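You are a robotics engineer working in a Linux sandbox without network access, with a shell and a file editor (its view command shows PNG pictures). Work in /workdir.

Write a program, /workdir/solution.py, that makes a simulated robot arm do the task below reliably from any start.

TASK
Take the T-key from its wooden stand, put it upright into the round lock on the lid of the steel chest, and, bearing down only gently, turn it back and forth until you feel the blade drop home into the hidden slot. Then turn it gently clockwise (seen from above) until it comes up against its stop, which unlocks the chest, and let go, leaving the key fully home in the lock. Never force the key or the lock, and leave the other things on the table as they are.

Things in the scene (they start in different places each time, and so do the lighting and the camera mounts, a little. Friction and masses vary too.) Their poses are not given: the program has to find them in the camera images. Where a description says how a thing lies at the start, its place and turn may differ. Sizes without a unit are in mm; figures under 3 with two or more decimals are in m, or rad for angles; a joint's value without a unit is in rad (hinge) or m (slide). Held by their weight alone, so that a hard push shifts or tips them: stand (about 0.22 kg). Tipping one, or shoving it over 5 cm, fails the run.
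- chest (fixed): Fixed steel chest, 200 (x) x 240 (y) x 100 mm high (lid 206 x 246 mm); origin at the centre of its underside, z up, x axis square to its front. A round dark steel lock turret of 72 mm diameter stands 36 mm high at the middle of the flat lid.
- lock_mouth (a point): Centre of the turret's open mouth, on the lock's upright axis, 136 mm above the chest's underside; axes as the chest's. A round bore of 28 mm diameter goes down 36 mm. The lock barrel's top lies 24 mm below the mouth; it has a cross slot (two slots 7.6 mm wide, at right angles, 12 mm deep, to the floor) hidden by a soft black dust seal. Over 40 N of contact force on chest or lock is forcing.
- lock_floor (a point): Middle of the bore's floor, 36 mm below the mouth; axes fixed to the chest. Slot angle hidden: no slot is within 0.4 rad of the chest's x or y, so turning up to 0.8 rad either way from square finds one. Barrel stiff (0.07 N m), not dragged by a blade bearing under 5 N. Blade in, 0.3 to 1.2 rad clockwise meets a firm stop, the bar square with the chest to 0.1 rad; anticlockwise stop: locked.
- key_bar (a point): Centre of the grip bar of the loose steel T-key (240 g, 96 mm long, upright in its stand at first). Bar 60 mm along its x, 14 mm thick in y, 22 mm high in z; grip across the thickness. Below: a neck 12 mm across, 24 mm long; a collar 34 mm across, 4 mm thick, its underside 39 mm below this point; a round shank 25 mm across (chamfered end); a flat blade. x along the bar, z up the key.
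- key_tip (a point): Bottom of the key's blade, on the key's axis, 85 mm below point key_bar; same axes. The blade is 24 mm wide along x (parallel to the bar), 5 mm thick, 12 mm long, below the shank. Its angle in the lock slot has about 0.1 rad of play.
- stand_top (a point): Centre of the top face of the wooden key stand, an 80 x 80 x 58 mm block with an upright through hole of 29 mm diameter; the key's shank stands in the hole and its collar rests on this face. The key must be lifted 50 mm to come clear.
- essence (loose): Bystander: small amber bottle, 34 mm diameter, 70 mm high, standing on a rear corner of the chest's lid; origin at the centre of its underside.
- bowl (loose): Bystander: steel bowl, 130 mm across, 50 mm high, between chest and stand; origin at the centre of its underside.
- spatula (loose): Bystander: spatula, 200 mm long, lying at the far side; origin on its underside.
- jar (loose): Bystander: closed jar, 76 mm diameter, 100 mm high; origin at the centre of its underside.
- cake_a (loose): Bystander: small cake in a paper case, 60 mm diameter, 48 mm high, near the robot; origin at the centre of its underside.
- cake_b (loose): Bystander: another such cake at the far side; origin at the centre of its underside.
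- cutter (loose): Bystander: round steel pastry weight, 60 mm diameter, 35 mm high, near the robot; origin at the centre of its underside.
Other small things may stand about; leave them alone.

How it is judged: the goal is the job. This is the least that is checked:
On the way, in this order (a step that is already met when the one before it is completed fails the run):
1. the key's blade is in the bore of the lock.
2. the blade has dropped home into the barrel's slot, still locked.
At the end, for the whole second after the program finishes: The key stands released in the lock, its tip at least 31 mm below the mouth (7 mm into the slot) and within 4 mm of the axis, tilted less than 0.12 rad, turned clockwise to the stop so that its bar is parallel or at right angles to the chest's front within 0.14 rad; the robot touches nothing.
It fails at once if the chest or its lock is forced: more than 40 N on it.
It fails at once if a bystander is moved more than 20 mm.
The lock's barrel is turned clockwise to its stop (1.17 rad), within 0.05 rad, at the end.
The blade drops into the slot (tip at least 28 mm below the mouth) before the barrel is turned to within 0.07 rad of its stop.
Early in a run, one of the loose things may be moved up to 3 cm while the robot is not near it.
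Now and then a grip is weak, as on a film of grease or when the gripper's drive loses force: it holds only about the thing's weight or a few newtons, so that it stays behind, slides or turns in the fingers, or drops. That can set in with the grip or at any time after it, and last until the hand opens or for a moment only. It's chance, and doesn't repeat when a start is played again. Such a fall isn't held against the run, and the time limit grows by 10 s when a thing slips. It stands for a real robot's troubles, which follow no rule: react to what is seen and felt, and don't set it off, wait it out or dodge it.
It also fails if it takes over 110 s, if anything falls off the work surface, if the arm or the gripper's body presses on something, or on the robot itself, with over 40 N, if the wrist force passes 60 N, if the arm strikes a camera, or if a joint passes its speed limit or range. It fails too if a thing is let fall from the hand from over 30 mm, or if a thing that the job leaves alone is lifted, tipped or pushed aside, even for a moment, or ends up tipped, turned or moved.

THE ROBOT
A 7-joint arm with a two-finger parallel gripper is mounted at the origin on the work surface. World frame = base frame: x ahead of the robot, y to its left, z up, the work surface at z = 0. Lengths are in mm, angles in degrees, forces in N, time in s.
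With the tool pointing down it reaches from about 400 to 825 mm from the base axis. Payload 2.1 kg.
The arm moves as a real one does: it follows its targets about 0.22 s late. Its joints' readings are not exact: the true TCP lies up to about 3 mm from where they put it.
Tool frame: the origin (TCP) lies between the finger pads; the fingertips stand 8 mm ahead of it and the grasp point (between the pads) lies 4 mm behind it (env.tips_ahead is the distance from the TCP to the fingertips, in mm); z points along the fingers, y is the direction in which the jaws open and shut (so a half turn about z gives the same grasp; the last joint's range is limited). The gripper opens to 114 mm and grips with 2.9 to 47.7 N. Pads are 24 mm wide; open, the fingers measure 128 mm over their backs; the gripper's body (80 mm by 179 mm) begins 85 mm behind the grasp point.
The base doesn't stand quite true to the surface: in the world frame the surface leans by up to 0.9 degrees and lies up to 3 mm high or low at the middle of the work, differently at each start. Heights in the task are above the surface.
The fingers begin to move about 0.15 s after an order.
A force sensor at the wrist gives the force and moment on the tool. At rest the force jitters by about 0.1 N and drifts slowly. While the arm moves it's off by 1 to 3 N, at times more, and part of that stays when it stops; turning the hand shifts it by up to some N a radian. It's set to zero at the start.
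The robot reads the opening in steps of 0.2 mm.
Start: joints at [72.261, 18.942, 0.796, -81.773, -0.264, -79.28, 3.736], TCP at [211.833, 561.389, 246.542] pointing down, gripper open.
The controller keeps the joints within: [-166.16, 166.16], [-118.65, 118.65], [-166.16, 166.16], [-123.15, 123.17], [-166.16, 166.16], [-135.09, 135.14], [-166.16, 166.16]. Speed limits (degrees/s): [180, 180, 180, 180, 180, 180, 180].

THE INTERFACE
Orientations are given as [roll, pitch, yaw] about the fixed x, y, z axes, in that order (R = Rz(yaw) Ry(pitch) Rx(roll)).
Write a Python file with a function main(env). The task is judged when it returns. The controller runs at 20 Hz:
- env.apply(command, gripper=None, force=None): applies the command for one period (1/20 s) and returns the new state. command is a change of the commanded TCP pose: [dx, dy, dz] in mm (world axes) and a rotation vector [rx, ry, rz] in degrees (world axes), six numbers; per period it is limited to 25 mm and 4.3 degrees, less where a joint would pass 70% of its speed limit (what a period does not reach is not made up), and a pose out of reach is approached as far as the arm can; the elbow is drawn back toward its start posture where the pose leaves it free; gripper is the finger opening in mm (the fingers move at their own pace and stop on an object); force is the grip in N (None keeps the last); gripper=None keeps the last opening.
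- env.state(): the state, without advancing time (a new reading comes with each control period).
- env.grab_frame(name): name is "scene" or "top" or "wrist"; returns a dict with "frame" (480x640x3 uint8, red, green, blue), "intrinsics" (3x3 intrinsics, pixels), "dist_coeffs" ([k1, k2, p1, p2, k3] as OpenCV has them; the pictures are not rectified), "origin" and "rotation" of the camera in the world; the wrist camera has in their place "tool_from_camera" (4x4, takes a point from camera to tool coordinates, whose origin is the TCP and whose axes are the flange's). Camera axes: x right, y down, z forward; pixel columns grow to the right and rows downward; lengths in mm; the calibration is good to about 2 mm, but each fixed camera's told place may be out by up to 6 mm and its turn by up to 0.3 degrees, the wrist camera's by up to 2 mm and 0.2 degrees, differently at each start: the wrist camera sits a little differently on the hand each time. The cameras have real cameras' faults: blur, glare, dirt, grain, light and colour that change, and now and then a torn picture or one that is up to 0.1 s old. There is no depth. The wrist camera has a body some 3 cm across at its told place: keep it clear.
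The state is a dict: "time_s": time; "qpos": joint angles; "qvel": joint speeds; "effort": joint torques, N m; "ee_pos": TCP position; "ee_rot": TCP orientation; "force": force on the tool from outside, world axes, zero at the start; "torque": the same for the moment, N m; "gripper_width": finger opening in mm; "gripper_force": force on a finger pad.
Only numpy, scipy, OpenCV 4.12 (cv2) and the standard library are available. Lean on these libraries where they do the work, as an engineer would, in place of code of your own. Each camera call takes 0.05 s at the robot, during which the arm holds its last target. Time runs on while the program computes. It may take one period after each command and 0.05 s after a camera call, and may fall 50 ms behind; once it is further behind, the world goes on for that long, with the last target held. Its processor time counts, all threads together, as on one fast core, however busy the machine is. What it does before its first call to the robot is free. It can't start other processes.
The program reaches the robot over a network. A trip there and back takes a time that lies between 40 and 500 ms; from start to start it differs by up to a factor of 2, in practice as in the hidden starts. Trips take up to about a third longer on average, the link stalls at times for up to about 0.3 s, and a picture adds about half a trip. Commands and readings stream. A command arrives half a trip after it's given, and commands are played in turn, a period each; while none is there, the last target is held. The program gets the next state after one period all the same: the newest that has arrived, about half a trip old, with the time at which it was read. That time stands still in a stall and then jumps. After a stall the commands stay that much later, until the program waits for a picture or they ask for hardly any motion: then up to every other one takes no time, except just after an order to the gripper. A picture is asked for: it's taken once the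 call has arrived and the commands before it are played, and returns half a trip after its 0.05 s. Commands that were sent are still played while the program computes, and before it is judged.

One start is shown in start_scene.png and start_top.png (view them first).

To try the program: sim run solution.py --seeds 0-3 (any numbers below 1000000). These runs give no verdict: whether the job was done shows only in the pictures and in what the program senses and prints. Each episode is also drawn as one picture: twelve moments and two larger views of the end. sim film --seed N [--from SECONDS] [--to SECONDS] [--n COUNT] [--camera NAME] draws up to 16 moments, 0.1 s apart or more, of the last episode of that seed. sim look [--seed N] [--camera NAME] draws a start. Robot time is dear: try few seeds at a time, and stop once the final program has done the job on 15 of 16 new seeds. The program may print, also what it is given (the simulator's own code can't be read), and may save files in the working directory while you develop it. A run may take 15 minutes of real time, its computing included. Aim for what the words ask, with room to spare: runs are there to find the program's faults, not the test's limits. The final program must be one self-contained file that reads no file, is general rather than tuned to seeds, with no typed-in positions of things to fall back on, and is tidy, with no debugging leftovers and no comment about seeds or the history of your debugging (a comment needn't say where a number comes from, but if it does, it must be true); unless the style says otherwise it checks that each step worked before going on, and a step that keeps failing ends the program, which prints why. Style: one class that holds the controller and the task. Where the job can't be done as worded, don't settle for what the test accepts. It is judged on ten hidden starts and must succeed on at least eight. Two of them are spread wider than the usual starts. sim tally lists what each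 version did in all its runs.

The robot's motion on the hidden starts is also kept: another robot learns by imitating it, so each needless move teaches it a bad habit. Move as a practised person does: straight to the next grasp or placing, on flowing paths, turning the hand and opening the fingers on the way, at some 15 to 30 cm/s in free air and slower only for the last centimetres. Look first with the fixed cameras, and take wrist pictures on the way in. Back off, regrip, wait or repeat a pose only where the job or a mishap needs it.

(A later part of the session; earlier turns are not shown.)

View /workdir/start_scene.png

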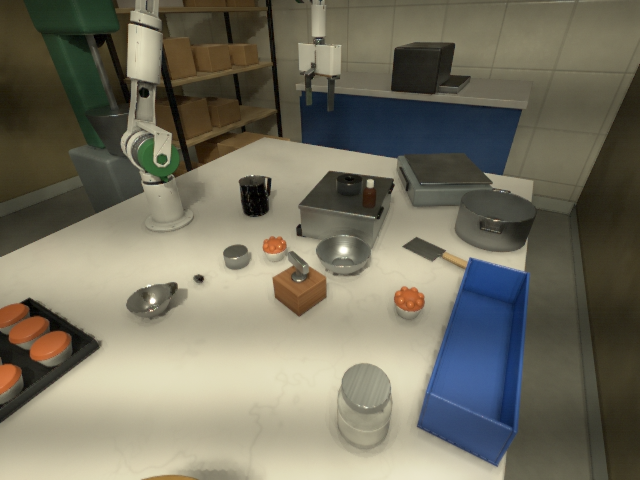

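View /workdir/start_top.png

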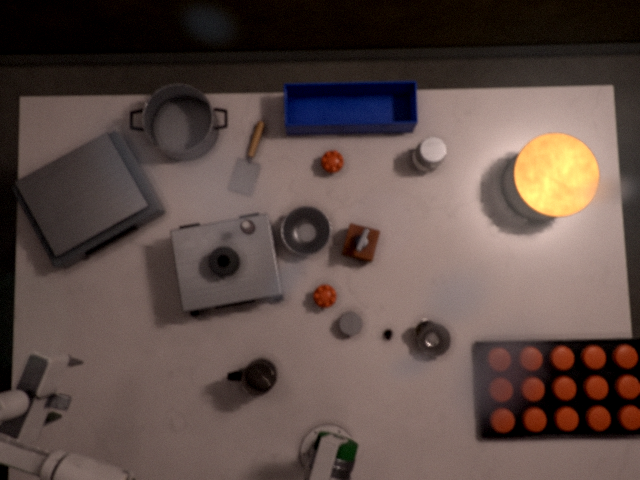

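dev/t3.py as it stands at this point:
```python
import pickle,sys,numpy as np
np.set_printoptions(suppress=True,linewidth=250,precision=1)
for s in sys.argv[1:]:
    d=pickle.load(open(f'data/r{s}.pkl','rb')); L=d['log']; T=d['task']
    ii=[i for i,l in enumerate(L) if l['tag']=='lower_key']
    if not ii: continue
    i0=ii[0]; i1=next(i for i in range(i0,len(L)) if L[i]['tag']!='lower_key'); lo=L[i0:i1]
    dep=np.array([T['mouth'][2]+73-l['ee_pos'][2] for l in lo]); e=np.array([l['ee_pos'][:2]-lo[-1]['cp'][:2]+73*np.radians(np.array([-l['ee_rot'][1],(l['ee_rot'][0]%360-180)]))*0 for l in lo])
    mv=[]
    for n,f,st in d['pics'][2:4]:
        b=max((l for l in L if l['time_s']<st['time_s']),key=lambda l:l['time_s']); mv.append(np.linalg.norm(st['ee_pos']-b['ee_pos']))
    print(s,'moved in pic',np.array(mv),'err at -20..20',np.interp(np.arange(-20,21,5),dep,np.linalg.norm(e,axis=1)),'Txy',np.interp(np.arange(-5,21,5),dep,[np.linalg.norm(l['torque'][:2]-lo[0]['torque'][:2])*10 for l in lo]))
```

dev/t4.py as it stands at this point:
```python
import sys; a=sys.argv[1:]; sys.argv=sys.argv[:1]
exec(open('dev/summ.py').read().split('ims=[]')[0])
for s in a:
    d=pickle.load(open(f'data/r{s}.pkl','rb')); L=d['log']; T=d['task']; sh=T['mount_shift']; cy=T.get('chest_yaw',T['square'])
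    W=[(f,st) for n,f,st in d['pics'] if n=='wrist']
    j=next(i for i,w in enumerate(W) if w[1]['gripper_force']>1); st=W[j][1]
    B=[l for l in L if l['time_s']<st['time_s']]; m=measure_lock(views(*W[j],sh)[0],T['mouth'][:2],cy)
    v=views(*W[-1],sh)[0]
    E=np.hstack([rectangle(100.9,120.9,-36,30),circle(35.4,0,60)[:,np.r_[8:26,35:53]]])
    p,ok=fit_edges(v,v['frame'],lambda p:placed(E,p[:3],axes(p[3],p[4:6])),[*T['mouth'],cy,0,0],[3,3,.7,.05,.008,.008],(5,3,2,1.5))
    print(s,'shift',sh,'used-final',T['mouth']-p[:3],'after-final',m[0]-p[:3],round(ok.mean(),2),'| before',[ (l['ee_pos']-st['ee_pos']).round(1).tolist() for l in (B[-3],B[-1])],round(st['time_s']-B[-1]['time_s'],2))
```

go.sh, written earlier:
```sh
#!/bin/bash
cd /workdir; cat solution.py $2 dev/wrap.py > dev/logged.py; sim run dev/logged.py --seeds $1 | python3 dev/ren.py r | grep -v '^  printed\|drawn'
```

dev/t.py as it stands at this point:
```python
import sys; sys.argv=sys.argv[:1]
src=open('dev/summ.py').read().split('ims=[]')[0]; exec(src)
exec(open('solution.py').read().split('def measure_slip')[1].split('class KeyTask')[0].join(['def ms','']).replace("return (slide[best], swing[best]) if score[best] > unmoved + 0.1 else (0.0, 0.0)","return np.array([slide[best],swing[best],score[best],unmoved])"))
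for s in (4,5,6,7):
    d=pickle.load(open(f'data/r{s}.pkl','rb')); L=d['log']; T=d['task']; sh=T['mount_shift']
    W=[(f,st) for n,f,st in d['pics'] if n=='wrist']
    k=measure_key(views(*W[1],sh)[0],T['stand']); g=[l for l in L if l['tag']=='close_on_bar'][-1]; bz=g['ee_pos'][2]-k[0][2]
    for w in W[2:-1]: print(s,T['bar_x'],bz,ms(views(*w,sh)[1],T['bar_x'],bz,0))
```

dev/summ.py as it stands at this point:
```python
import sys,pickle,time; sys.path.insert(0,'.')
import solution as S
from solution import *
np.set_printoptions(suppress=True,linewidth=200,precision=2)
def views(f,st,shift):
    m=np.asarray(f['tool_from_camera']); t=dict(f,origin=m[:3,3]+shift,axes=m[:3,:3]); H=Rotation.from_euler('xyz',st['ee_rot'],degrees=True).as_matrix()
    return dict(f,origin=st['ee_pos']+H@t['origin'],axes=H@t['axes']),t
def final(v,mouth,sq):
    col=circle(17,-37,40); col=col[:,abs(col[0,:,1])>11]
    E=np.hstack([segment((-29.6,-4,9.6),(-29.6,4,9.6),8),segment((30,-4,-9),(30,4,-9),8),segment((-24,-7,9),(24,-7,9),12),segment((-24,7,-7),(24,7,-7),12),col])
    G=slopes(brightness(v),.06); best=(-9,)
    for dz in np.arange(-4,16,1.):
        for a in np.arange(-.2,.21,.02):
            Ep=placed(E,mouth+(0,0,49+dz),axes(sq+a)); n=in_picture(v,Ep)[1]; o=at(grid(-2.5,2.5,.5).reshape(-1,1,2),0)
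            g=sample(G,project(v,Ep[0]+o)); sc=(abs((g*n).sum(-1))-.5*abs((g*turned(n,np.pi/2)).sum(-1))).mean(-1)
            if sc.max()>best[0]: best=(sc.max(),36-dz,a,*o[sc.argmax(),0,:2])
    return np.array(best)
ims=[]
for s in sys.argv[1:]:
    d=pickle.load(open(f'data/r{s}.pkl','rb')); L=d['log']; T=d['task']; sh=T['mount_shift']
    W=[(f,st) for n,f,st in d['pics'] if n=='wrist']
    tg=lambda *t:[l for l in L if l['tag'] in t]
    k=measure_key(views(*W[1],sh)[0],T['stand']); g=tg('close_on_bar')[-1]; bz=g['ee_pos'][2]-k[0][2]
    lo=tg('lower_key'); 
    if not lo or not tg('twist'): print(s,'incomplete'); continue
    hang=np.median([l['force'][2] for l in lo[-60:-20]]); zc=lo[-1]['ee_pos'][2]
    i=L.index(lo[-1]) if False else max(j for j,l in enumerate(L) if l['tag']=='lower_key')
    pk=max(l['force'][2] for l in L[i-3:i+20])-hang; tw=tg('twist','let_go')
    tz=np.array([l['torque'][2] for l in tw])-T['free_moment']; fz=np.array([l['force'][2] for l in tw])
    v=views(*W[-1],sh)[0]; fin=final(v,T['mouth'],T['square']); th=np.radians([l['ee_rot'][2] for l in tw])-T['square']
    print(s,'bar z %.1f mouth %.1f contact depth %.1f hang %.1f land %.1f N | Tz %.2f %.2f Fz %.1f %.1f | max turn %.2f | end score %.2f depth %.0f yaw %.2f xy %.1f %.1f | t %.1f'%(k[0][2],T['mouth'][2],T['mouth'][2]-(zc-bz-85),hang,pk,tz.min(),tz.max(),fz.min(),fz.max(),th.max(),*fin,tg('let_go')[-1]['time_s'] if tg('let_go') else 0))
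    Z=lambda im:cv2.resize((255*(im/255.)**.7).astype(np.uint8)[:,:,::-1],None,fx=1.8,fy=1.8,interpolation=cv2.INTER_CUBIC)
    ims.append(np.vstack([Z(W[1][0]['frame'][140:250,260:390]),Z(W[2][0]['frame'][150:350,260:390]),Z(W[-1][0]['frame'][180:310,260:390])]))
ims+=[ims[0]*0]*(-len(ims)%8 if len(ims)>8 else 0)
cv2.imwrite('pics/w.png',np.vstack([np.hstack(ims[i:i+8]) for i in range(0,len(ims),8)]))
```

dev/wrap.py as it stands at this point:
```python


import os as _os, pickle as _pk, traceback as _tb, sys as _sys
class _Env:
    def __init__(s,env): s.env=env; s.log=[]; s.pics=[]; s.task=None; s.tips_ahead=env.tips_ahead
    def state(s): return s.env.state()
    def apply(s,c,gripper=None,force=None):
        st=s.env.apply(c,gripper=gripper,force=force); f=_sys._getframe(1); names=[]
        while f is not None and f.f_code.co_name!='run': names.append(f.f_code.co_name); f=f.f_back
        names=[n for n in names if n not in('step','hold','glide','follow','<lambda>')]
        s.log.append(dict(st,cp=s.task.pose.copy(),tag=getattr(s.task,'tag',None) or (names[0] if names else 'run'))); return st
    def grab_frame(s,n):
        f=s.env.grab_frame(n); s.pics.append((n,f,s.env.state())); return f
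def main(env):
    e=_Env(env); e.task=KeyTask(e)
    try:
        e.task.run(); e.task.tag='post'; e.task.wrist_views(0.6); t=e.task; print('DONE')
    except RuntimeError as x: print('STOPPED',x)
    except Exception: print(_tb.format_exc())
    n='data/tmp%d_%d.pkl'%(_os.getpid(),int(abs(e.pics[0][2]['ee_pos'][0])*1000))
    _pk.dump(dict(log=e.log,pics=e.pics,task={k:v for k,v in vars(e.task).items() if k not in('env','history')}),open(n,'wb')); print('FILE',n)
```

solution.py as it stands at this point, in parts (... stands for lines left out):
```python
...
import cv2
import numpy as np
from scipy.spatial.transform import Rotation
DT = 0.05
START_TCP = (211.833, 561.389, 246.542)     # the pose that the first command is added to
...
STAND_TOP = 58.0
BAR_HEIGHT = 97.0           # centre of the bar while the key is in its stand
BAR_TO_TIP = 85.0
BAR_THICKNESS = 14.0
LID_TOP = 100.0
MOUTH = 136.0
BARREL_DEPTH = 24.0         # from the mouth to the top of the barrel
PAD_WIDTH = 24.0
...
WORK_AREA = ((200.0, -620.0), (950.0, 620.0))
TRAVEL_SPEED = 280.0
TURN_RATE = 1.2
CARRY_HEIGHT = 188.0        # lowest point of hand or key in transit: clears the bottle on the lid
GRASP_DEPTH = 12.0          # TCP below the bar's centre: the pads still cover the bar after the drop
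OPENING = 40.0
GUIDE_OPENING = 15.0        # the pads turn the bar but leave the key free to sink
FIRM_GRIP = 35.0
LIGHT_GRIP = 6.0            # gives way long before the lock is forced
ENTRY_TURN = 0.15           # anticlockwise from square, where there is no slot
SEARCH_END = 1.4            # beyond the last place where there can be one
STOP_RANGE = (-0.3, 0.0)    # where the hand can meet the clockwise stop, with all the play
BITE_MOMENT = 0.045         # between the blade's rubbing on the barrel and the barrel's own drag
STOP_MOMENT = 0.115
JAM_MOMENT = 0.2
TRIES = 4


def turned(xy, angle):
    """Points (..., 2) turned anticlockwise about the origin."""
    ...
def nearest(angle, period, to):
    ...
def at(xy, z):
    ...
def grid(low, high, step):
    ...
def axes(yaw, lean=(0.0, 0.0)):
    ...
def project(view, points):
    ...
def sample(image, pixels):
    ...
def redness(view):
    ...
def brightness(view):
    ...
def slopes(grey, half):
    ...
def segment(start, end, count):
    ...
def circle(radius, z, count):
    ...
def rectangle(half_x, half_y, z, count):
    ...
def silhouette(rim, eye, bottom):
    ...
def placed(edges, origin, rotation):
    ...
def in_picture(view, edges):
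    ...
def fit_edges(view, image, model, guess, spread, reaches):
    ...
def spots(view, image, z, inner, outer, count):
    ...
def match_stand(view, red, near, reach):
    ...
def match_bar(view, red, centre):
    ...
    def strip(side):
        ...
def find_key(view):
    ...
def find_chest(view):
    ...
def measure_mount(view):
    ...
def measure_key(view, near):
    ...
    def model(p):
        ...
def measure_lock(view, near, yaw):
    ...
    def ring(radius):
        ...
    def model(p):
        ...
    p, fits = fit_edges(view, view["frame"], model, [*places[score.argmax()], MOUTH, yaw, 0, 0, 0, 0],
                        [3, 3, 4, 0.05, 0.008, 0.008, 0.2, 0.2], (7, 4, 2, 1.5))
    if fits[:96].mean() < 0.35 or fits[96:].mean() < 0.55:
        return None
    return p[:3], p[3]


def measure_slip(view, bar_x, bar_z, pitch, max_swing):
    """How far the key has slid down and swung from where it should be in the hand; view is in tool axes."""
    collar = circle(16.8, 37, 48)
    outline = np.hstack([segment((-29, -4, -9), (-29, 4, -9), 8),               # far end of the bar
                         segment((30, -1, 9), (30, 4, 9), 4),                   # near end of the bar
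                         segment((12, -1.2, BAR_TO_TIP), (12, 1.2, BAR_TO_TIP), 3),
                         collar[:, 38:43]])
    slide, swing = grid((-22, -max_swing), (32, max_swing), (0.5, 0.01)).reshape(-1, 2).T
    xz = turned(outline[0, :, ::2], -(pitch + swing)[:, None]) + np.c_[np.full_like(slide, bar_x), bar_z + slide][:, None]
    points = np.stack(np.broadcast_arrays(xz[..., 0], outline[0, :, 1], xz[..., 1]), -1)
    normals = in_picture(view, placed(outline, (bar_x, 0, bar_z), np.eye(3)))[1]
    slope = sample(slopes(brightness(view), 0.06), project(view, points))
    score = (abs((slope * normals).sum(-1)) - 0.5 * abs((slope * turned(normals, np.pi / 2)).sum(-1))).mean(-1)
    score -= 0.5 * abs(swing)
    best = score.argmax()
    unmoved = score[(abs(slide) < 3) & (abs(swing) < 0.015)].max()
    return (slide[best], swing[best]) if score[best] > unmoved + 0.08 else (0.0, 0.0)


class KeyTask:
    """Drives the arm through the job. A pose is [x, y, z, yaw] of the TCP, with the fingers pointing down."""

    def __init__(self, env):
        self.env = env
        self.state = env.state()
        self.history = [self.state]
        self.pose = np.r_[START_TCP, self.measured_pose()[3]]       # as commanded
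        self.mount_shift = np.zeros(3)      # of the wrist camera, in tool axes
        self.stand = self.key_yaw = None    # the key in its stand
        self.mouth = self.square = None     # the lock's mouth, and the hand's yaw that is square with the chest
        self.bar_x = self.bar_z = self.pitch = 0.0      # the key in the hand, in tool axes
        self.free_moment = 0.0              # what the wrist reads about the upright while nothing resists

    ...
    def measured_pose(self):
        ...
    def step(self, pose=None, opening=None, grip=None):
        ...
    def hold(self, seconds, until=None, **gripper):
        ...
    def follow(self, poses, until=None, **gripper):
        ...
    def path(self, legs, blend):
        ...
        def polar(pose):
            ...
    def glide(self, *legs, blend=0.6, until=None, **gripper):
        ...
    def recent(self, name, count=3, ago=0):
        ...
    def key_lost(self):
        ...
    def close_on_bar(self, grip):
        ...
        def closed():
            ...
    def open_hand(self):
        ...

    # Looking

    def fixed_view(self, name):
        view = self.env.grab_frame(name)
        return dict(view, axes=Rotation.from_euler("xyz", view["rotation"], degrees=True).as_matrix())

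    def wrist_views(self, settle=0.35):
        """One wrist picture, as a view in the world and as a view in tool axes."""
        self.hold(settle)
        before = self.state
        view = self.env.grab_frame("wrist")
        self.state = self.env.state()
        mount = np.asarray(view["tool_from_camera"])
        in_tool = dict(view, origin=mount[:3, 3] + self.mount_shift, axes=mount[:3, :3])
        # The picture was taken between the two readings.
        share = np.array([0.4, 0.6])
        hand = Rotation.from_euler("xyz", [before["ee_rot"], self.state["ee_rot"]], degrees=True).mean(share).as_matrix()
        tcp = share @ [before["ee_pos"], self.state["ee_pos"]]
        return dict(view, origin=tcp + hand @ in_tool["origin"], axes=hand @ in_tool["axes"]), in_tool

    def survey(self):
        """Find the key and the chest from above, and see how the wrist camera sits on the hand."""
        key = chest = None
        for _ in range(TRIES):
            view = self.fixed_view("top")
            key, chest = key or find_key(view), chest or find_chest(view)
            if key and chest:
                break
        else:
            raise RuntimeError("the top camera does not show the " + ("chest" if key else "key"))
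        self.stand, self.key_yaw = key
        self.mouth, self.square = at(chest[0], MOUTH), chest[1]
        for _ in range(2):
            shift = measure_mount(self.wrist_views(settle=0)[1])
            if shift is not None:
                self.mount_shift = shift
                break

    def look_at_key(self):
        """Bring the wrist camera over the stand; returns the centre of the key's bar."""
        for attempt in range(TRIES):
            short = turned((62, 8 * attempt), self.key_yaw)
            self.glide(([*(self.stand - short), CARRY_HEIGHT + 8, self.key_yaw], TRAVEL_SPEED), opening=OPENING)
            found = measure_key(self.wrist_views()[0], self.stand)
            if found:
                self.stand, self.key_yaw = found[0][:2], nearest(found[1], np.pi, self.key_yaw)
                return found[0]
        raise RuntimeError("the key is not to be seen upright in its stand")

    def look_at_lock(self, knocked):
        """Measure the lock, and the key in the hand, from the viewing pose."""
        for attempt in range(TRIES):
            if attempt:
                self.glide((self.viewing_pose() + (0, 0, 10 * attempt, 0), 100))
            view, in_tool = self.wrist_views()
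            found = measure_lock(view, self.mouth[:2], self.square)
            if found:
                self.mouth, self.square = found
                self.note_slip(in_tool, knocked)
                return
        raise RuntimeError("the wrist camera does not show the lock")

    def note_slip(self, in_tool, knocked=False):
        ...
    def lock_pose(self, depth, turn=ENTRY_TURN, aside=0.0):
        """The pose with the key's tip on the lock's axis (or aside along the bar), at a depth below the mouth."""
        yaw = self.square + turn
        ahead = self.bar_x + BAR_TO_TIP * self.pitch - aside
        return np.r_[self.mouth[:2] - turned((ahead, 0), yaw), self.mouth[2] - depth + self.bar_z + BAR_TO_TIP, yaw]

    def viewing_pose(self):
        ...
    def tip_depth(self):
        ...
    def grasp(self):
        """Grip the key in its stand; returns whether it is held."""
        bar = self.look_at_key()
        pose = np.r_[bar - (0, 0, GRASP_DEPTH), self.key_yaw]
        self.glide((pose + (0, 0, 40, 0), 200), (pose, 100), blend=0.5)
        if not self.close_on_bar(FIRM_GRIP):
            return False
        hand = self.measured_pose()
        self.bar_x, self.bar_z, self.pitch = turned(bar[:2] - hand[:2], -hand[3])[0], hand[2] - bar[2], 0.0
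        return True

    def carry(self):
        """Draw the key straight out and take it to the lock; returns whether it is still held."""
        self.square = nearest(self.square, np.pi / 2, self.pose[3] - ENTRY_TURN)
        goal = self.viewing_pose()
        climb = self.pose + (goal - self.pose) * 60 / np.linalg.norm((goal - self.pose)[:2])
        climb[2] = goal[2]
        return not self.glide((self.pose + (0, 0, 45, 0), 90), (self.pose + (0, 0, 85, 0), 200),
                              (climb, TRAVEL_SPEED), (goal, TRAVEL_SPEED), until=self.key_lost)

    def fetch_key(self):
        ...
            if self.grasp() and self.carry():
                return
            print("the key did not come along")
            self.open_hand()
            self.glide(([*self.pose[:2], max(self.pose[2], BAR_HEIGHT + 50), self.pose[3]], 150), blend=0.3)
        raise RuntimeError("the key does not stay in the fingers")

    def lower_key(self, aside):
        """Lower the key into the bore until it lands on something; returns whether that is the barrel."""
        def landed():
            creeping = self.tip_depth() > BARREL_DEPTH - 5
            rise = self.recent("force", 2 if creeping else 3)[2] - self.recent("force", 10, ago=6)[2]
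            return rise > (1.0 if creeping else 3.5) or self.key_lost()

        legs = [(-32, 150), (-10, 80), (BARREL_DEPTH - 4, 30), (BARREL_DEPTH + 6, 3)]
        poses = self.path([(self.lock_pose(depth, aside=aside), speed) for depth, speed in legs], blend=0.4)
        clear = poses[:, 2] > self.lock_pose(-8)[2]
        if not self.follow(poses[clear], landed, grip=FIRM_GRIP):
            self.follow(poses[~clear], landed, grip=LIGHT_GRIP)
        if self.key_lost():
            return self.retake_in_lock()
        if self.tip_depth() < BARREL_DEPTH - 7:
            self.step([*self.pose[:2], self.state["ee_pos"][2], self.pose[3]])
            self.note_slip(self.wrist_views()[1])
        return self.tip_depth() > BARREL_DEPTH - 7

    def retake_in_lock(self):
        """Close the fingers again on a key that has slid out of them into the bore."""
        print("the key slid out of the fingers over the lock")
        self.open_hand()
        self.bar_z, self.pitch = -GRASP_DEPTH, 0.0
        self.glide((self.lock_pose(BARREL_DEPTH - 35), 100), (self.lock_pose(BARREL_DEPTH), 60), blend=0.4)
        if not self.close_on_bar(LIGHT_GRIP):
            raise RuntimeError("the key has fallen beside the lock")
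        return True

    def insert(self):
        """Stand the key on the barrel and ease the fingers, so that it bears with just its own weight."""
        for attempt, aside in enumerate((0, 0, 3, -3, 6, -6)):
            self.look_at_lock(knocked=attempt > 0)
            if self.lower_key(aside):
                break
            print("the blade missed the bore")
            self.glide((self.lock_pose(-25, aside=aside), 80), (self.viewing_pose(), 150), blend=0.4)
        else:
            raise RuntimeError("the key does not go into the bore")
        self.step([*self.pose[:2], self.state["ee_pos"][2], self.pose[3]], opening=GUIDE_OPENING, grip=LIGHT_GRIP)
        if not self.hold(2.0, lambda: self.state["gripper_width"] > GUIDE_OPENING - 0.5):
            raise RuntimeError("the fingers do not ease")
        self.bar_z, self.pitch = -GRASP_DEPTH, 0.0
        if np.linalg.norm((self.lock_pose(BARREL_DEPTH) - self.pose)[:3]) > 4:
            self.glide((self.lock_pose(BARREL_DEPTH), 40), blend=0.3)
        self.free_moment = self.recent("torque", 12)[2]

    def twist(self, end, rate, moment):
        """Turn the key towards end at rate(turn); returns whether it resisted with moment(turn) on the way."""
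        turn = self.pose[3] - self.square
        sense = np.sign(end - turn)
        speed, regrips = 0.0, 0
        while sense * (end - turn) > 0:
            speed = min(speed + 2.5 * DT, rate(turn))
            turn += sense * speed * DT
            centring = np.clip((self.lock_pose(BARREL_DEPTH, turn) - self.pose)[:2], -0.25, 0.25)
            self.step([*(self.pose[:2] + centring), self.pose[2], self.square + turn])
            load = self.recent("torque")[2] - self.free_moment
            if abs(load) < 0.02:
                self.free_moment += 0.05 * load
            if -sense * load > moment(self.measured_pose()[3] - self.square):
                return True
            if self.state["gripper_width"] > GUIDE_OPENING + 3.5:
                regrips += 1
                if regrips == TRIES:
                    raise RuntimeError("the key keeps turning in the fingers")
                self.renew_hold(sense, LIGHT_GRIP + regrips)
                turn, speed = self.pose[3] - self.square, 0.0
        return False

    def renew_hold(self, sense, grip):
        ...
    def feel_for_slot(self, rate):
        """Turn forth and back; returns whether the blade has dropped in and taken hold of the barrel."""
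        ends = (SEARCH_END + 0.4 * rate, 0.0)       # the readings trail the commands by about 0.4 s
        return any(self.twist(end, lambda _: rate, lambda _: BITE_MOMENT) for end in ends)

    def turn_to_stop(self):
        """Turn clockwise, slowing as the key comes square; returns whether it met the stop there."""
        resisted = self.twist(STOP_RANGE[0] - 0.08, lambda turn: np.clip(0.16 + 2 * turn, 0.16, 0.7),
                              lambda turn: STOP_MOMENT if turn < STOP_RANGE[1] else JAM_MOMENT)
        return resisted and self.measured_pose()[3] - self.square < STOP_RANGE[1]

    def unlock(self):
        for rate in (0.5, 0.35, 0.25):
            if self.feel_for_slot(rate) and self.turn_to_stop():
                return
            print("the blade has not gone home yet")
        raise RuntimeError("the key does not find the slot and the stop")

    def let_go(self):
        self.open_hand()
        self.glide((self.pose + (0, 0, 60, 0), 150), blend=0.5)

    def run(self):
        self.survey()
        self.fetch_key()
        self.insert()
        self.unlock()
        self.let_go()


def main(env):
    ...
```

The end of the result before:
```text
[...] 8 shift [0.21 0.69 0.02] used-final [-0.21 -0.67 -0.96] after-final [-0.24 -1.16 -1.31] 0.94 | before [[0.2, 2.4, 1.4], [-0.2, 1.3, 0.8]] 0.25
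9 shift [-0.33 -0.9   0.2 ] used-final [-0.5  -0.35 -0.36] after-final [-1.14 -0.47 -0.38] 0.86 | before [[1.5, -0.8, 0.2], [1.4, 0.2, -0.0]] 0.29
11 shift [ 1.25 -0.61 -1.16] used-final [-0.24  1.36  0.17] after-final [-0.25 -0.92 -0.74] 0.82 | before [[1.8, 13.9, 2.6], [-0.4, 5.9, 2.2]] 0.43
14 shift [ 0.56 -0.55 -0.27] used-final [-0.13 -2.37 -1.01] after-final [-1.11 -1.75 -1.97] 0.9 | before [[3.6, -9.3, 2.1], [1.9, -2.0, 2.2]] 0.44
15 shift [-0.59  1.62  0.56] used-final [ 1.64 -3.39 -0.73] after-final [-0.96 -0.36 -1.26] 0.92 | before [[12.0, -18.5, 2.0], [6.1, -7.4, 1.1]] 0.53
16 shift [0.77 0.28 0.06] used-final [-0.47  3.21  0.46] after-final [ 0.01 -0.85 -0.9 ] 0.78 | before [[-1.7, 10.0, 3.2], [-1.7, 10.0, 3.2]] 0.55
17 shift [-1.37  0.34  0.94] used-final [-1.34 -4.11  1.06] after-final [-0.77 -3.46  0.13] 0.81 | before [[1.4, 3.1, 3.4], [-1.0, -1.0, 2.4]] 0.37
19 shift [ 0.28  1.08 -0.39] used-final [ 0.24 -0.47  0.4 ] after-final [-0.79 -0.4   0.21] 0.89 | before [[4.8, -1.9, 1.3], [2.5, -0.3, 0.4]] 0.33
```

```bash
cd /workdir; cat > dev/t5.py <<'E'
import sys; a=sys.argv[1:]; sys.argv=sys.argv[:1]
exec(open('dev/summ.py').read().split('ims=[]')[0])
ims=[]
for s in a:
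    d=pickle.load(open(f'data/r{s}.pkl','rb')); L=d['log']; T=d['task']; sh=T['mount_shift']; cy=T.get('chest_yaw',T['square'])
    W=[(f,st) for n,f,st in d['pics'] if n=='wrist']
    j=next(i for i,w in enumerate(W) if w[1]['gripper_force']>1); st=W[j][1]
    i=max(i for i,l in enumerate(L) if l['time_s']<st['time_s'])
    for l in L[i-8:i+1:2]+[st]+L[i+1:i+5:2]: print(s,'%.2f'%l['time_s'],l['ee_pos']-st['ee_pos'],l['ee_rot']%360-st['ee_rot']%360,l['qvel'].round(1))
    col=[]
    for w in (W[j],W[-1]):
        v=views(*w,sh)[0]; m=measure_lock(views(*W[j],sh)[0],T['mouth'][:2],cy)
        E=placed(np.hstack([rectangle(100.9,120.9,-36,30),circle(35.4,0,60)]),m[0],axes(m[1]))
        im=cv2.resize(v['frame'][50:330,170:470,::-1],None,fx=2,fy=2,interpolation=cv2.INTER_CUBIC)
        for q in project(v,E[0]): cv2.circle(im,tuple((((q-[170,50])*2+.5)*8).astype(int)),9,(0,0,255),-1,cv2.LINE_AA,3)
        col.append(im)
    ims.append(np.vstack(col))
cv2.imwrite('pics/w.png',np.hstack(ims))
E
python3 dev/t5.py 17 6 4
```

View /workdir/pics/w.png

```text
17 8.38 [34.98 44.77  3.46] [ 0.01 -0.13 -3.24] [-20.7  -5.9  -6.7  -6.4  -0.9   0.6 -38.9]
17 8.47 [23.82 28.23  3.5 ] [-0.03 -0.11 -2.43] [-17.3  -5.2  -7.1  -5.7  -3.1   0.7 -32.9]
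17 8.57 [10.92 12.33  3.63] [-0.01  0.01 -1.63] [-13.2  -3.9  -3.7  -4.   -0.7  -2.4 -22.7]
17 8.68 [1.42 3.08 3.45] [   0.1  -359.75   -1.16] [ -8.9  -2.3   0.1  -3.4  -1.4   3.8 -12.4]
17 8.78 [-1.03 -1.    2.4 ] [ 0.04  0.11 -0.83] [-6.  -1.1  3.7 -2.5 -0.5  0.9 -5.7]
17 9.15 [0. 0. 0.] [0. 0. 0.] [-3.4 -0.6  2.8 -0.8 -0.4 -1.3 -0. ]
17 9.23 [-0.98 -0.14 -0.15] [ 0.07  0.11 -0.05] [-2.4 -0.3  1.7 -0.4 -0.4 -1.1  0. ]
17 9.30 [-1.55 -0.33 -0.2 ] [ 0.09  0.17 -0.08] [-1.5 -0.2  1.  -0.3 -0.1 -0.6  0. ]
6 9.64 [33.3  20.35  4.52] [-0.17 -0.23 -2.04] [-14.   -8.4  -5.9  -9.3  -1.1   0.9 -29.3]
6 9.74 [19.03 10.28  4.55] [-0.17 -0.23 -1.23] [-10.9  -6.3  -4.4  -6.9  -0.8   0.6 -21.5]
6 9.81 [11.56  5.12  4.56] [-0.18 -0.23 -0.91] [ -8.7  -4.9  -3.8  -5.3  -0.7   0.7 -14.9]
6 9.92 [ 3.07 -0.74  3.65] [-0.24 -0.15 -0.72] [-5.2 -2.   0.4 -4.   0.8  1.1 -7.7]
6 10.04 [ 0.47 -1.04  1.81] [-0.09 -0.1  -0.37] [-3.3 -0.7  4.4 -2.1 -1.6  0.1 -2.5]
6 10.43 [0. 0. 0.] [0. 0. 0.] [-2.7 -0.2  1.  -0.3 -0.2  0.1  0. ]
6 10.47 [-0.38 -0.48 -0.03] [-0.    0.   -0.06] [-1.3 -0.1  0.4 -0.3 -1.   0.1 -0. ]
6 10.48 [-0.44 -0.57 -0.03] [  -0.01 -359.99   -0.07] [-1.1 -0.2  0.4 -0.3 -1.3  0.1 -0. ]
4 8.28 [13.29 80.04  1.99] [ 0.12 -0.41 -2.66] [-26.2   1.1  -8.    0.8   1.2  -0.1 -43. ]
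4 8.37 [10.52 55.11  2.01] [ 0.09 -0.42 -2.01] [-24.1   1.1  -8.7   0.7  -0.3   0.3 -38.2]
4 8.47 [ 6.38 31.35  2.11] [ 0.01 -0.42 -1.45] [-20.2   0.5  -5.7   0.3   0.3  -0.4 -30.8]
4 8.54 [ 3.09 17.53  2.18] [-0.02 -0.38 -1.18] [-16.5   0.1  -3.9   0.    0.1  -0.9 -23. ]
4 8.66 [-1.14  4.99  2.12] [ 0.   -0.16 -0.8 ] [-10.7   0.    1.6   0.2   0.2   1.4 -11.5]
4 9.17 [0. 0. 0.] [0. 0. 0.] [-4.5  0.   2.6 -1.1 -0.4 -0.3  0. ]
4 9.29 [-0.79 -0.65 -0.64] [  -0.   -359.91   -0.1 ] [-0.9 -0.5  1.2 -0.5  0.   0.5  0.2]
4 9.38 [-0.93 -0.56 -0.55] [   0.01 -359.93   -0.1 ] [-0.3 -0.6  0.4 -0.3 -0.2  0.   0.1]
```

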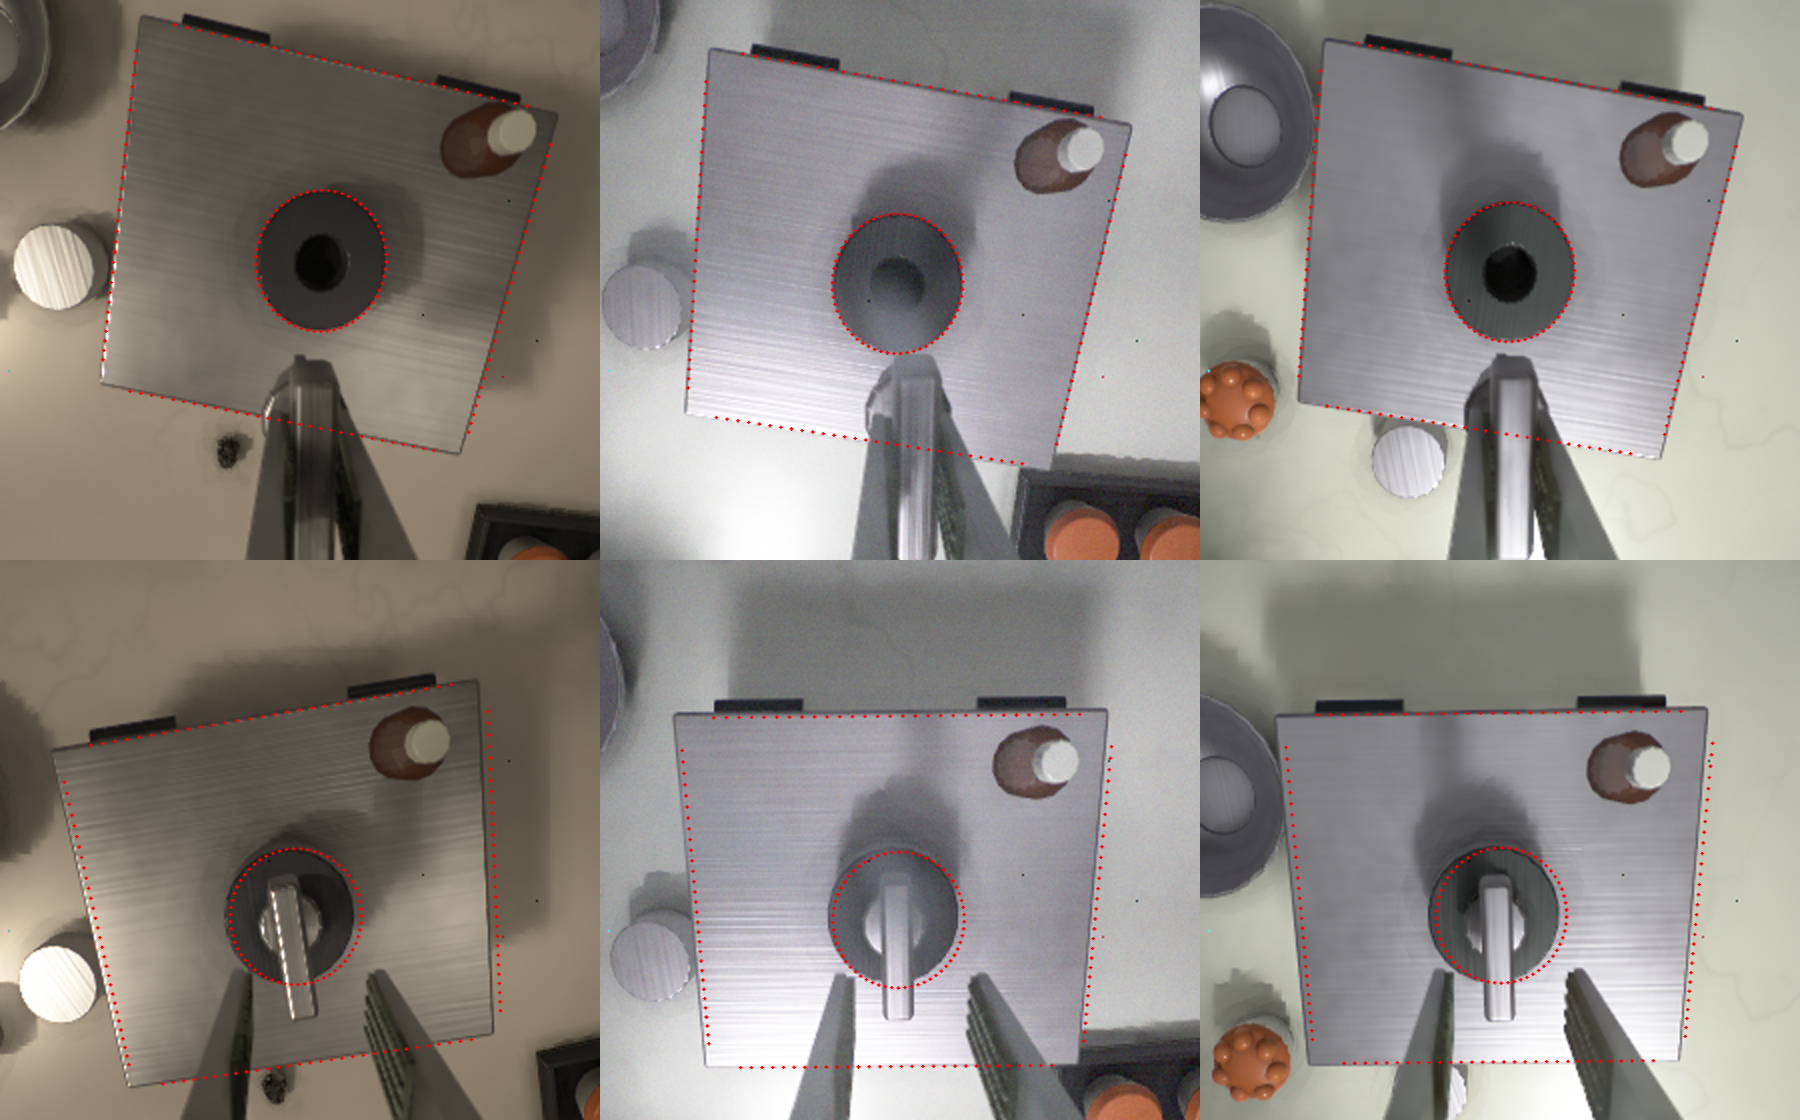

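```bash
cd /workdir; cat > dev/probe2.py <<'E'


def _run(self):
    self.survey()
    c=np.r_[self.mouth[:2]-turned((45,0),self.square+.15),262,self.square+.15]
    def shot(n,st):
        v=self.wrist_views(st)[0]; m=measure_lock(v,self.mouth[:2],self.square)
        print(n,np.round(m[0],2),round(m[1],4),np.round(self.state['qpos'],2),np.round(self.state['qvel'],1))
    self.glide((c,280),opening=14); shot('arrive',.35); shot('arrive2',.4); shot('arrive3',1.)
    for n,d in (('from -y',(0,-25,0,0)),('from +y',(0,25,0,0)),('from +x',(25,0,0,0)),('from -x',(-25,0,0,0)),('from +yaw',(0,0,0,.4)),('from -yaw',(0,0,0,-.4)),('from +z',(0,0,30,0))):
        self.glide((c+d,80),(c,60),blend=.4); shot(n,1.)
    self.glide((np.r_[self.mouth[:2],262,c[3]],80)); shot('over',1.)
    self.glide((np.r_[self.mouth[:2],200,c[3]],50)); shot('low',1.)
KeyTask.run=_run
E
cp data/r17.pkl data/r17a.pkl; dev/go.sh 17 dev/probe2.py; mv data/r17.pkl data/b17.pkl
```

```text
seed 17: ran (32.09 s, 0.12 s of it while the program computed)
  peaks (forces smoothed over 0.04 s; joint_speed as a share of its limit): {'wrist_N': 0.74, 'joint_speed': 0.27}
    arrive [ 461.74 -213.33  134.56] -0.0682 [ -1.61   5.7  -21.98 -96.82   2.2  -77.89 -30.72] [-5.2 -1.   4.8 -0.7 -1.2  0.6  0.8]
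    arrive2 [ 461.31 -213.85  134.43] -0.0684 [ -3.97   5.26 -19.62 -97.14   1.81 -77.88 -30.43] [-4.1 -0.8  4.4 -0.6 -0.7 -0.1  0.5]
    arrive3 [ 461.33 -213.87  134.44] -0.0685 [ -8.41   4.43 -14.83 -97.79   1.16 -77.92 -29.97] [-2.5 -0.4  2.7 -0.3 -0.3 -0.   0.2]
    from -y [ 461.32 -213.86  134.41] -0.0687 [-13.97   3.48  -8.93 -98.61   0.56 -77.94 -29.53] [-1.4 -0.2  1.5 -0.2 -0.1  0.   0.1]
    from +y [ 461.39 -213.89  134.42] -0.0687 [-16.37   3.19  -6.41 -98.89   0.37 -77.95 -29.4 ] [-0.7 -0.   0.7 -0.  -0.1 -0.   0. ]
    from +x [ 461.32 -213.86  134.37] -0.0685 [-17.58   2.91  -5.14 -99.15   0.27 -77.96 -29.32] [-0.3 -0.   0.3 -0.  -0.   0.   0. ]
    from -x [ 461.36 -213.85  134.41] -0.0683 [-18.17   2.82  -4.52 -99.23   0.23 -77.95 -29.27] [-0.1  0.   0.1  0.   0.  -0.   0. ]
    from +yaw [ 461.36 -213.8   134.41] -0.0683 [-18.33   2.82  -4.35 -99.23   0.22 -77.95 -29.23] [ 0.  -0.1  0.   0.  -0.   0.   0. ]
    from -yaw [ 461.33 -213.85  134.4 ] -0.0683 [-18.55   2.76  -4.13 -99.29   0.21 -77.96 -29.27] [ 0.   0.   0.  -0.   0.  -0.   0.1]
    from +z [ 461.35 -213.83  134.39] -0.0684 [-18.6    2.75  -4.07 -99.3    0.2  -77.95 -29.25] [ 0. -0.  0. -0.  0.  0.  0.]
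    over [ 461.86 -213.86  135.73] -0.0775 [-17.73   7.09  -2.5  -94.58   0.32 -78.33 -26.83] [ 0.1 -0.  -0.3  0.  -0.  -0.  -0. ]
    low [ 461.85 -213.53  134.75] -0.0783 [ -17.19    9.23   -3.18 -100.33    0.54  -70.46  -27.04] [ 0.1  0.1 -0.1  0.   0.1 -0.  -0. ]
    DONE
1 run
```

```bash
cd /workdir; cp data/r17a.pkl data/r17.pkl; python3 - <<'E'
s=open('solution.py').read()
def rep(a,b):
    global s
    assert s.count(a)==1,a
    s=s.replace(a,b)
def between(a,b,new):
    global s
    i=s.index(a); j=s.index(b,i); s=s[:i]+new+s[j:]
between("def measure_slip","class KeyTask",'''def measure_slide(view, bar_x, bar_z):
    """How far the key has slid down from where it should be in the hand; view is in tool axes."""
    outline = np.hstack([segment((-29, -4, -9), (-29, 4, -9), 10),      # far end of the bar
                         segment((30, -1, 9), (30, 4, 9), 4),           # near end of the bar
                         circle(16.8, 37, 48)[:, 38:43]])               # collar
    pixels_at = placed(outline, (bar_x, 0, bar_z), np.eye(3))
    normals = in_picture(view, pixels_at)[1]
    slides = np.arange(-20, 30, 0.5)
    slope = sample(slopes(brightness(view), 0.06), project(view, pixels_at[0] + slides[:, None, None] * (0, 0, 1)))
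    score = (abs((slope * normals).sum(-1)) - 0.5 * abs((slope * turned(normals, np.pi / 2)).sum(-1))).mean(-1)
    return slides[score.argmax()] if score.max() > max(score[abs(slides) < 3].max() + 0.08, 0.3) else 0.0


'''.replace("pixels_at","expected"))
rep('''        self.mouth = self.square = None     # the lock's mouth, and the hand's yaw that is square with the chest
        self.bar_x = self.bar_z = self.pitch = 0.0      # the key in the hand, in tool axes
''','''        self.mouth = self.chest_yaw = None
        self.square = None                  # the hand's yaw, square with the chest, from which turns are counted
        self.bar_x = self.bar_z = 0.0       # centre of the bar in the hand, in tool axes
''')
between("    def wrist_views","    def survey",'''    def still(self):
        """Whether the arm has arrived and has stayed put for a moment."""
        last = self.history[-5:]
        return (last[-1]["time_s"] - last[0]["time_s"] > 0.12
                and np.ptp([state["ee_pos"] for state in last], axis=0).max() < 0.7
                and np.linalg.norm(self.state["ee_pos"] - self.pose[:3]) < 2.5)

    def tool_view(self):
        """A wrist picture, as a view in tool axes."""
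        view = self.env.grab_frame("wrist")
        self.state = self.env.state()
        mount = np.asarray(view["tool_from_camera"])
        return dict(view, origin=mount[:3, 3] + self.mount_shift, axes=mount[:3, :3])

    def wrist_views(self):
        """A wrist picture from a still hand, as a view in the world and as a view in tool axes."""
        for _ in range(TRIES):
            if not self.hold(2.0, self.still):      # the arm could not go where it was sent
                self.pose = self.measured_pose()
            before = self.state["ee_pos"]
            view = self.tool_view()
            if np.linalg.norm(self.state["ee_pos"] - before) < 1.5:
                break
        hand = Rotation.from_euler("xyz", self.state["ee_rot"], degrees=True).as_matrix()
        tcp = 0.3 * before + 0.7 * self.state["ee_pos"]     # the picture was taken between the two readings
        return dict(view, origin=tcp + hand @ view["origin"], axes=hand @ view["axes"]), view

''')
rep("self.mouth, self.square = at(chest[0], MOUTH), chest[1]","self.mouth, self.chest_yaw = at(chest[0], MOUTH), chest[1]")
rep("self.wrist_views(settle=0)[1]","self.tool_view()")
rep('''TRAVEL_SPEED), opening=OPENING)''','''TRAVEL_SPEED),
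                       blend=0.8, opening=OPENING)''')
between("    def look_at_lock","    # Places",'''    def look_at_lock(self):
        """Measure the lock, and the key in the hand, from the viewing pose."""
        for attempt in range(TRIES):
            if attempt:
                self.glide((self.viewing_pose() + (0, 0, 10 * attempt, 0), 100))
            view, in_tool = self.wrist_views()
            found = measure_lock(view, self.mouth[:2], self.chest_yaw)
            if found:
                self.mouth, self.chest_yaw = found
                self.square = nearest(self.chest_yaw, np.pi / 2, self.square)
                self.note_slide(in_tool)
                return
        raise RuntimeError("the wrist camera does not show the lock")

    def note_slide(self, in_tool):
        slide = measure_slide(in_tool, self.bar_x, self.bar_z)
        if slide:
            print(f"the key has slid {slide:.0f} mm in the fingers")
            self.bar_z += slide

''')
rep('''        ahead = self.bar_x + BAR_TO_TIP * self.pitch - aside
        return np.r_[self.mouth[:2] - turned((ahead, 0), yaw), self.mouth[2] - depth + self.bar_z + BAR_TO_TIP, yaw]''','''        height = self.mouth[2] - depth + self.bar_z + BAR_TO_TIP
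        return np.r_[self.mouth[:2] + turned((aside - self.bar_x, 0), yaw), height, yaw]''')
rep("self.bar_x, self.bar_z, self.pitch = turned(bar[:2] - hand[:2], -hand[3])[0], hand[2] - bar[2], 0.0","self.bar_x, self.bar_z = turned(bar[:2] - hand[:2], -hand[3])[0], hand[2] - bar[2]")
rep("self.square = nearest(self.square, np.pi / 2, self.pose[3] - ENTRY_TURN)","self.square = nearest(self.chest_yaw, np.pi / 2, self.pose[3] - ENTRY_TURN)")
rep('''        return not self.glide((self.pose + (0, 0, 45, 0), 90), (self.pose + (0, 0, 85, 0), 200),
                              (climb, TRAVEL_SPEED), (goal, TRAVEL_SPEED), until=self.key_lost)''','''        return not self.glide((self.pose + (0, 0, 45, 0), 100), (self.pose + (0, 0, 90, 0), 200),
                              (climb, TRAVEL_SPEED), (goal, TRAVEL_SPEED), blend=0.8, until=self.key_lost)''')
between("    def lower_key","    def twist",'''    def lower_key(self, aside):
        """Lower the key at the bore until it lands on something, or at most a little past the barrel's top."""
        def landed():
            creeping = self.tip_depth() > BARREL_DEPTH - 6
            rise = self.recent("force", 2 if creeping else 3)[2] - self.recent("force", 10, ago=6)[2]
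            return rise > (1.2 if creeping else 3.5) or self.key_lost()

        legs = [(-42, 150), (-12, 70), (BARREL_DEPTH - 4.5, 30), (BARREL_DEPTH + 6, 3)]
        poses = self.path([(self.lock_pose(depth, aside=aside), speed) for depth, speed in legs], blend=0.4)
        clear = poses[:, 2] > self.lock_pose(-8)[2]
        if not self.follow(poses[clear], landed, grip=FIRM_GRIP):
            self.follow(poses[~clear], landed, grip=LIGHT_GRIP)

    def stop_lowering(self, **gripper):
        """Take back what the commands have run ahead of the hand."""
        self.step([*self.pose[:2], self.state["ee_pos"][2], self.pose[3]], **gripper)

    def retake_in_lock(self):
        """Close the fingers again on a key that has slid out of them into the bore."""
        print("the key slid out of the fingers over the lock")
        self.open_hand()
        self.bar_z = -GRASP_DEPTH
        self.glide((self.lock_pose(BARREL_DEPTH - 35), 100), (self.lock_pose(BARREL_DEPTH), 60), blend=0.4)
        if not self.close_on_bar(LIGHT_GRIP):
            raise RuntimeError("the key has fallen beside the lock")

    def insert(self):
        """Stand the key on the barrel, with its shank in the bore."""
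        aside = 0.0
        for _ in range(2 * TRIES):
            self.look_at_lock()
            unloaded = self.recent("force", 5)
            self.lower_key(aside)
            if self.key_lost():
                return self.retake_in_lock()
            if self.tip_depth() < BARREL_DEPTH - 6:     # early: it has slid in the fingers, or is on the rim
                self.stop_lowering()
                self.hold(0.3)
                push = turned((self.recent("force", 6) - unloaded)[:2], -self.pose[3])[0]
                landing = self.pose[2]
                self.note_slide(self.tool_view())
                if landing > self.lock_pose(BARREL_DEPTH - 6)[2]:
                    print("the key missed the bore")
                    self.glide((self.pose + (0, 0, 30, 0), 80), (self.viewing_pose(), 150), blend=0.4)
                    aside += np.clip(push, -4, 4)       # a blade with one corner on the rim is pushed inwards
                    continue
            return
        raise RuntimeError("the key does not go into the bore")

    def ease_fingers(self):
        """Let the key bear on the barrel with just its own weight."""
        self.stop_lowering(opening=GUIDE_OPENING, grip=LIGHT_GRIP)
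        if not self.hold(2.0, lambda: self.state["gripper_width"] > GUIDE_OPENING - 0.5):
            raise RuntimeError("the fingers do not ease")
        self.bar_z = -GRASP_DEPTH
        if np.linalg.norm((self.lock_pose(BARREL_DEPTH) - self.pose)[:3]) > 5:
            self.glide((self.lock_pose(BARREL_DEPTH), 40), blend=0.3)
        self.free_moment = self.recent("torque", 12)[2]

''')
rep('''    def twist(self, end, rate, moment):
        """Turn the key towards end at rate(turn); returns whether it resisted with moment(turn) on the way."""''','''    def twist(self, end, rate, felt):
        """Turn the key towards end at rate(turn); returns whether felt(resisting moment) came true on the way."""''')
rep("if -sense * load > moment(self.measured_pose()[3] - self.square):","if felt(-sense * load):")
rep("lambda _: BITE_MOMENT)","lambda moment: moment > BITE_MOMENT)")
between("        resisted = self.twist(","    def unlock",'''        def near_square():
            return self.measured_pose()[3] - self.square < 0

        def stopped(moment):
            rise = self.recent("torque")[2] - self.recent("torque", 10, ago=5)[2]
            return moment > JAM_MOMENT or (near_square() and moment > STOP_MOMENT and rise > 0.035)

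        return self.twist(TURN_END, lambda turn: np.clip(0.16 + 2 * turn, 0.16, 0.7), stopped) and near_square()

''')
rep("STOP_RANGE = (-0.3, 0.0)    # where the hand can meet the clockwise stop, with all the play","TURN_END = -0.38            # beyond the clockwise stop, with all the play")
rep("STOP_MOMENT = 0.115","STOP_MOMENT = 0.1           # above the barrel's drag")
rep('''    def let_go(self):
        self.open_hand()''','''    def let_go(self):
        """Take the strain off, within the blade's play, so that the key does not spring back; then withdraw."""
        self.glide(([*self.pose[:3], self.square - 0.03], 40), blend=0.3)
        self.hold(1.0, lambda: self.recent("torque", 2)[2] - self.free_moment < STOP_MOMENT)
        self.open_hand()''')
rep("        self.insert()\n","        self.insert()\n        self.ease_fingers()\n")
open('solution.py','w').write(s)
E
sed -i 's/wrist_views(0.6)/wrist_views()/' dev/wrap.py
for s in 10 12 13 16 17 18; do dev/go.sh $s & done | grep -v '^1 run'; wait; python3 dev/summ.py 10 12 13 16 17 18; python3 dev/t3.py 10 12 13 16 17 18; python3 dev/t4.py 10 12 13 16 17 18
```

```text
seed 12: ran (26.86 s, 0.07 s of it while the program computed)
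  peaks (forces smoothed over 0.04 s; joint_speed as a share of its limit): {'wrist_N': 5.53, 'joint_speed': 0.29}
    DONE
seed 17: ran (25.07 s, 0.25 s of it while the program computed)
  peaks (forces smoothed over 0.04 s; joint_speed as a share of its limit): {'wrist_N': 4.12, 'joint_speed': 0.25}
    DONE
seed 10: ran (28.33 s, 0.21 s of it while the program computed)
  peaks (forces smoothed over 0.04 s; joint_speed as a share of its limit): {'wrist_N': 8.66, 'joint_speed': 0.22}
    DONE
seed 13: ran (30.37 s, 0.07 s of it while the program computed)
  peaks (forces smoothed over 0.04 s; joint_speed as a share of its limit): {'wrist_N': 5.86, 'joint_speed': 0.3}
    DONE
seed 18: ran (29.07 s, 0.1 s of it while the program computed)
  peaks (forces smoothed over 0.04 s; joint_speed as a share of its limit): {'wrist_N': 5.68, 'joint_speed': 0.23}
    DONE
seed 16: ran (26.55 s, 0.14 s of it while the program computed)
  peaks (forces smoothed over 0.04 s; joint_speed as a share of its limit): {'wrist_N': 5.53, 'joint_speed': 0.24}
    DONE
10 bar z 99.5 mouth 137.3 contact depth 26.8 hang -2.1 land 6.1 N | Tz -0.20 0.25 Fz -1.0 9.1 | max turn 1.47 | end score 0.55 depth 40 yaw 0.04 xy -2.0 1.0 | t 25.7
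12 bar z 98.2 mouth 134.8 contact depth 25.4 hang -2.9 land 5.0 N | Tz -0.08 0.24 Fz -5.3 1.0 | max turn 1.30 | end score 0.65 depth 40 yaw -0.04 xy -1.0 2.0 | t 24.6
13 bar z 96.5 mouth 138.5 contact depth 24.9 hang -2.8 land 8.5 N | Tz -0.25 0.27 Fz -3.2 3.9 | max turn 1.57 | end score 0.47 depth 38 yaw 0.04 xy 2.0 0.5 | t 27.5
16 bar z 98.6 mouth 139.5 contact depth 24.3 hang -2.2 land 3.7 N | Tz -0.19 0.24 Fz -1.4 5.3 | max turn 1.47 | end score 0.54 depth 36 yaw -0.04 xy -1.5 0.5 | t 24.2
17 bar z 99.7 mouth 136.3 contact depth 26.6 hang -2.4 land 4.6 N | Tz -0.10 0.27 Fz -0.5 4.4 | max turn 1.07 | end score 0.60 depth 38 yaw 0.02 xy -1.0 -0.5 | t 22.7
18 bar z 99.9 mouth 140.5 contact depth 25.1 hang -2.7 land 6.2 N | Tz -0.09 0.26 Fz -3.6 0.8 | max turn 1.32 | end score 0.57 depth 39 yaw -0.00 xy 0.0 -1.5 | t 26.7
10 moved in pic [0.8 0.9] err at -20..20 [1.4 0.7 0.5 0.2 0.2 0.1 0.  0.  0. ] Txy [0.  0.1 0.1 0.1 0.1 0.1]
12 moved in pic [0.4 0.3] err at -20..20 [0.7 0.5 0.9 0.3 0.9 0.9 0.3 0.1 0. ] Txy [0.1 0.1 0.3 0.2 0.1 0.1]
13 moved in pic [0.5 0.8] err at -20..20 [0.5 0.2 0.1 0.1 0.  0.  0.  0.  0. ] Txy [0.1 0.1 0.  0.2 0.  0.1]
16 moved in pic [0.3 0.1] err at -20..20 [1.3 0.8 1.4 1.1 0.4 0.1 0.1 0.  0. ] Txy [0.1 0.1 0.1 0.1 0.1 0. ]
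17 moved in pic [1.1 0.5] err at -20..20 [1.2 0.9 0.5 0.3 0.2 0.1 0.1 0.  0. ] Txy [0.1 0.1 0.  0.1 0.1 0.1]
18 moved in pic [1.6 0. ] err at -20..20 [1.1 0.8 1.8 0.6 0.2 0.1 0.1 0.1 0. ] Txy [0.2 0.  0.  0.1 0.1 0.1]
10 shift [ 0.8   1.04 -1.19] used-final [ 0.76 -1.04  0.33] after-final [ 0.5  -1.06  0.4 ] 0.67 | before [[0.2, 0.4, -0.9], [0.8, 0.1, -0.4]] 0.55
12 shift [-0.88  0.1   0.86] used-final [-0.29  0.56 -0.3 ] after-final [-0.25  0.6  -0.34] 0.79 | before [[-0.3, -0.3, -0.4], [-0.1, -0.1, -0.2]] 0.28
13 shift [-0.24 -1.03  0.35] used-final [-0.07  0.07  1.36] after-final [-0.    0.29  1.38] 0.79 | before [[0.1, -0.7, 0.4], [-0.2, -0.7, 0.2]] 0.47
16 shift [0.77 0.28 0.07] used-final [-0.26 -0.21  0.19] after-final [-0.28 -0.21  0.17] 0.87 | before [[0.3, 0.0, 0.1], [0.1, 0.0, 0.1]] 0.38
17 shift [-1.36  0.34  0.94] used-final [-0.46 -0.22  0.81] after-final [-0.54 -0.37  0.79] 0.76 | before [[0.4, 0.7, 0.1], [0.2, 0.5, 0.0]] 0.39
18 shift [ 0.92 -0.29 -0.49] used-final [-0.19 -0.71  0.58] after-final [-0.1  -0.77  0.64] 0.77 | before [[-0.5, 0.5, -0.1], [-0.3, 0.2, -0.1]] 0.41
```

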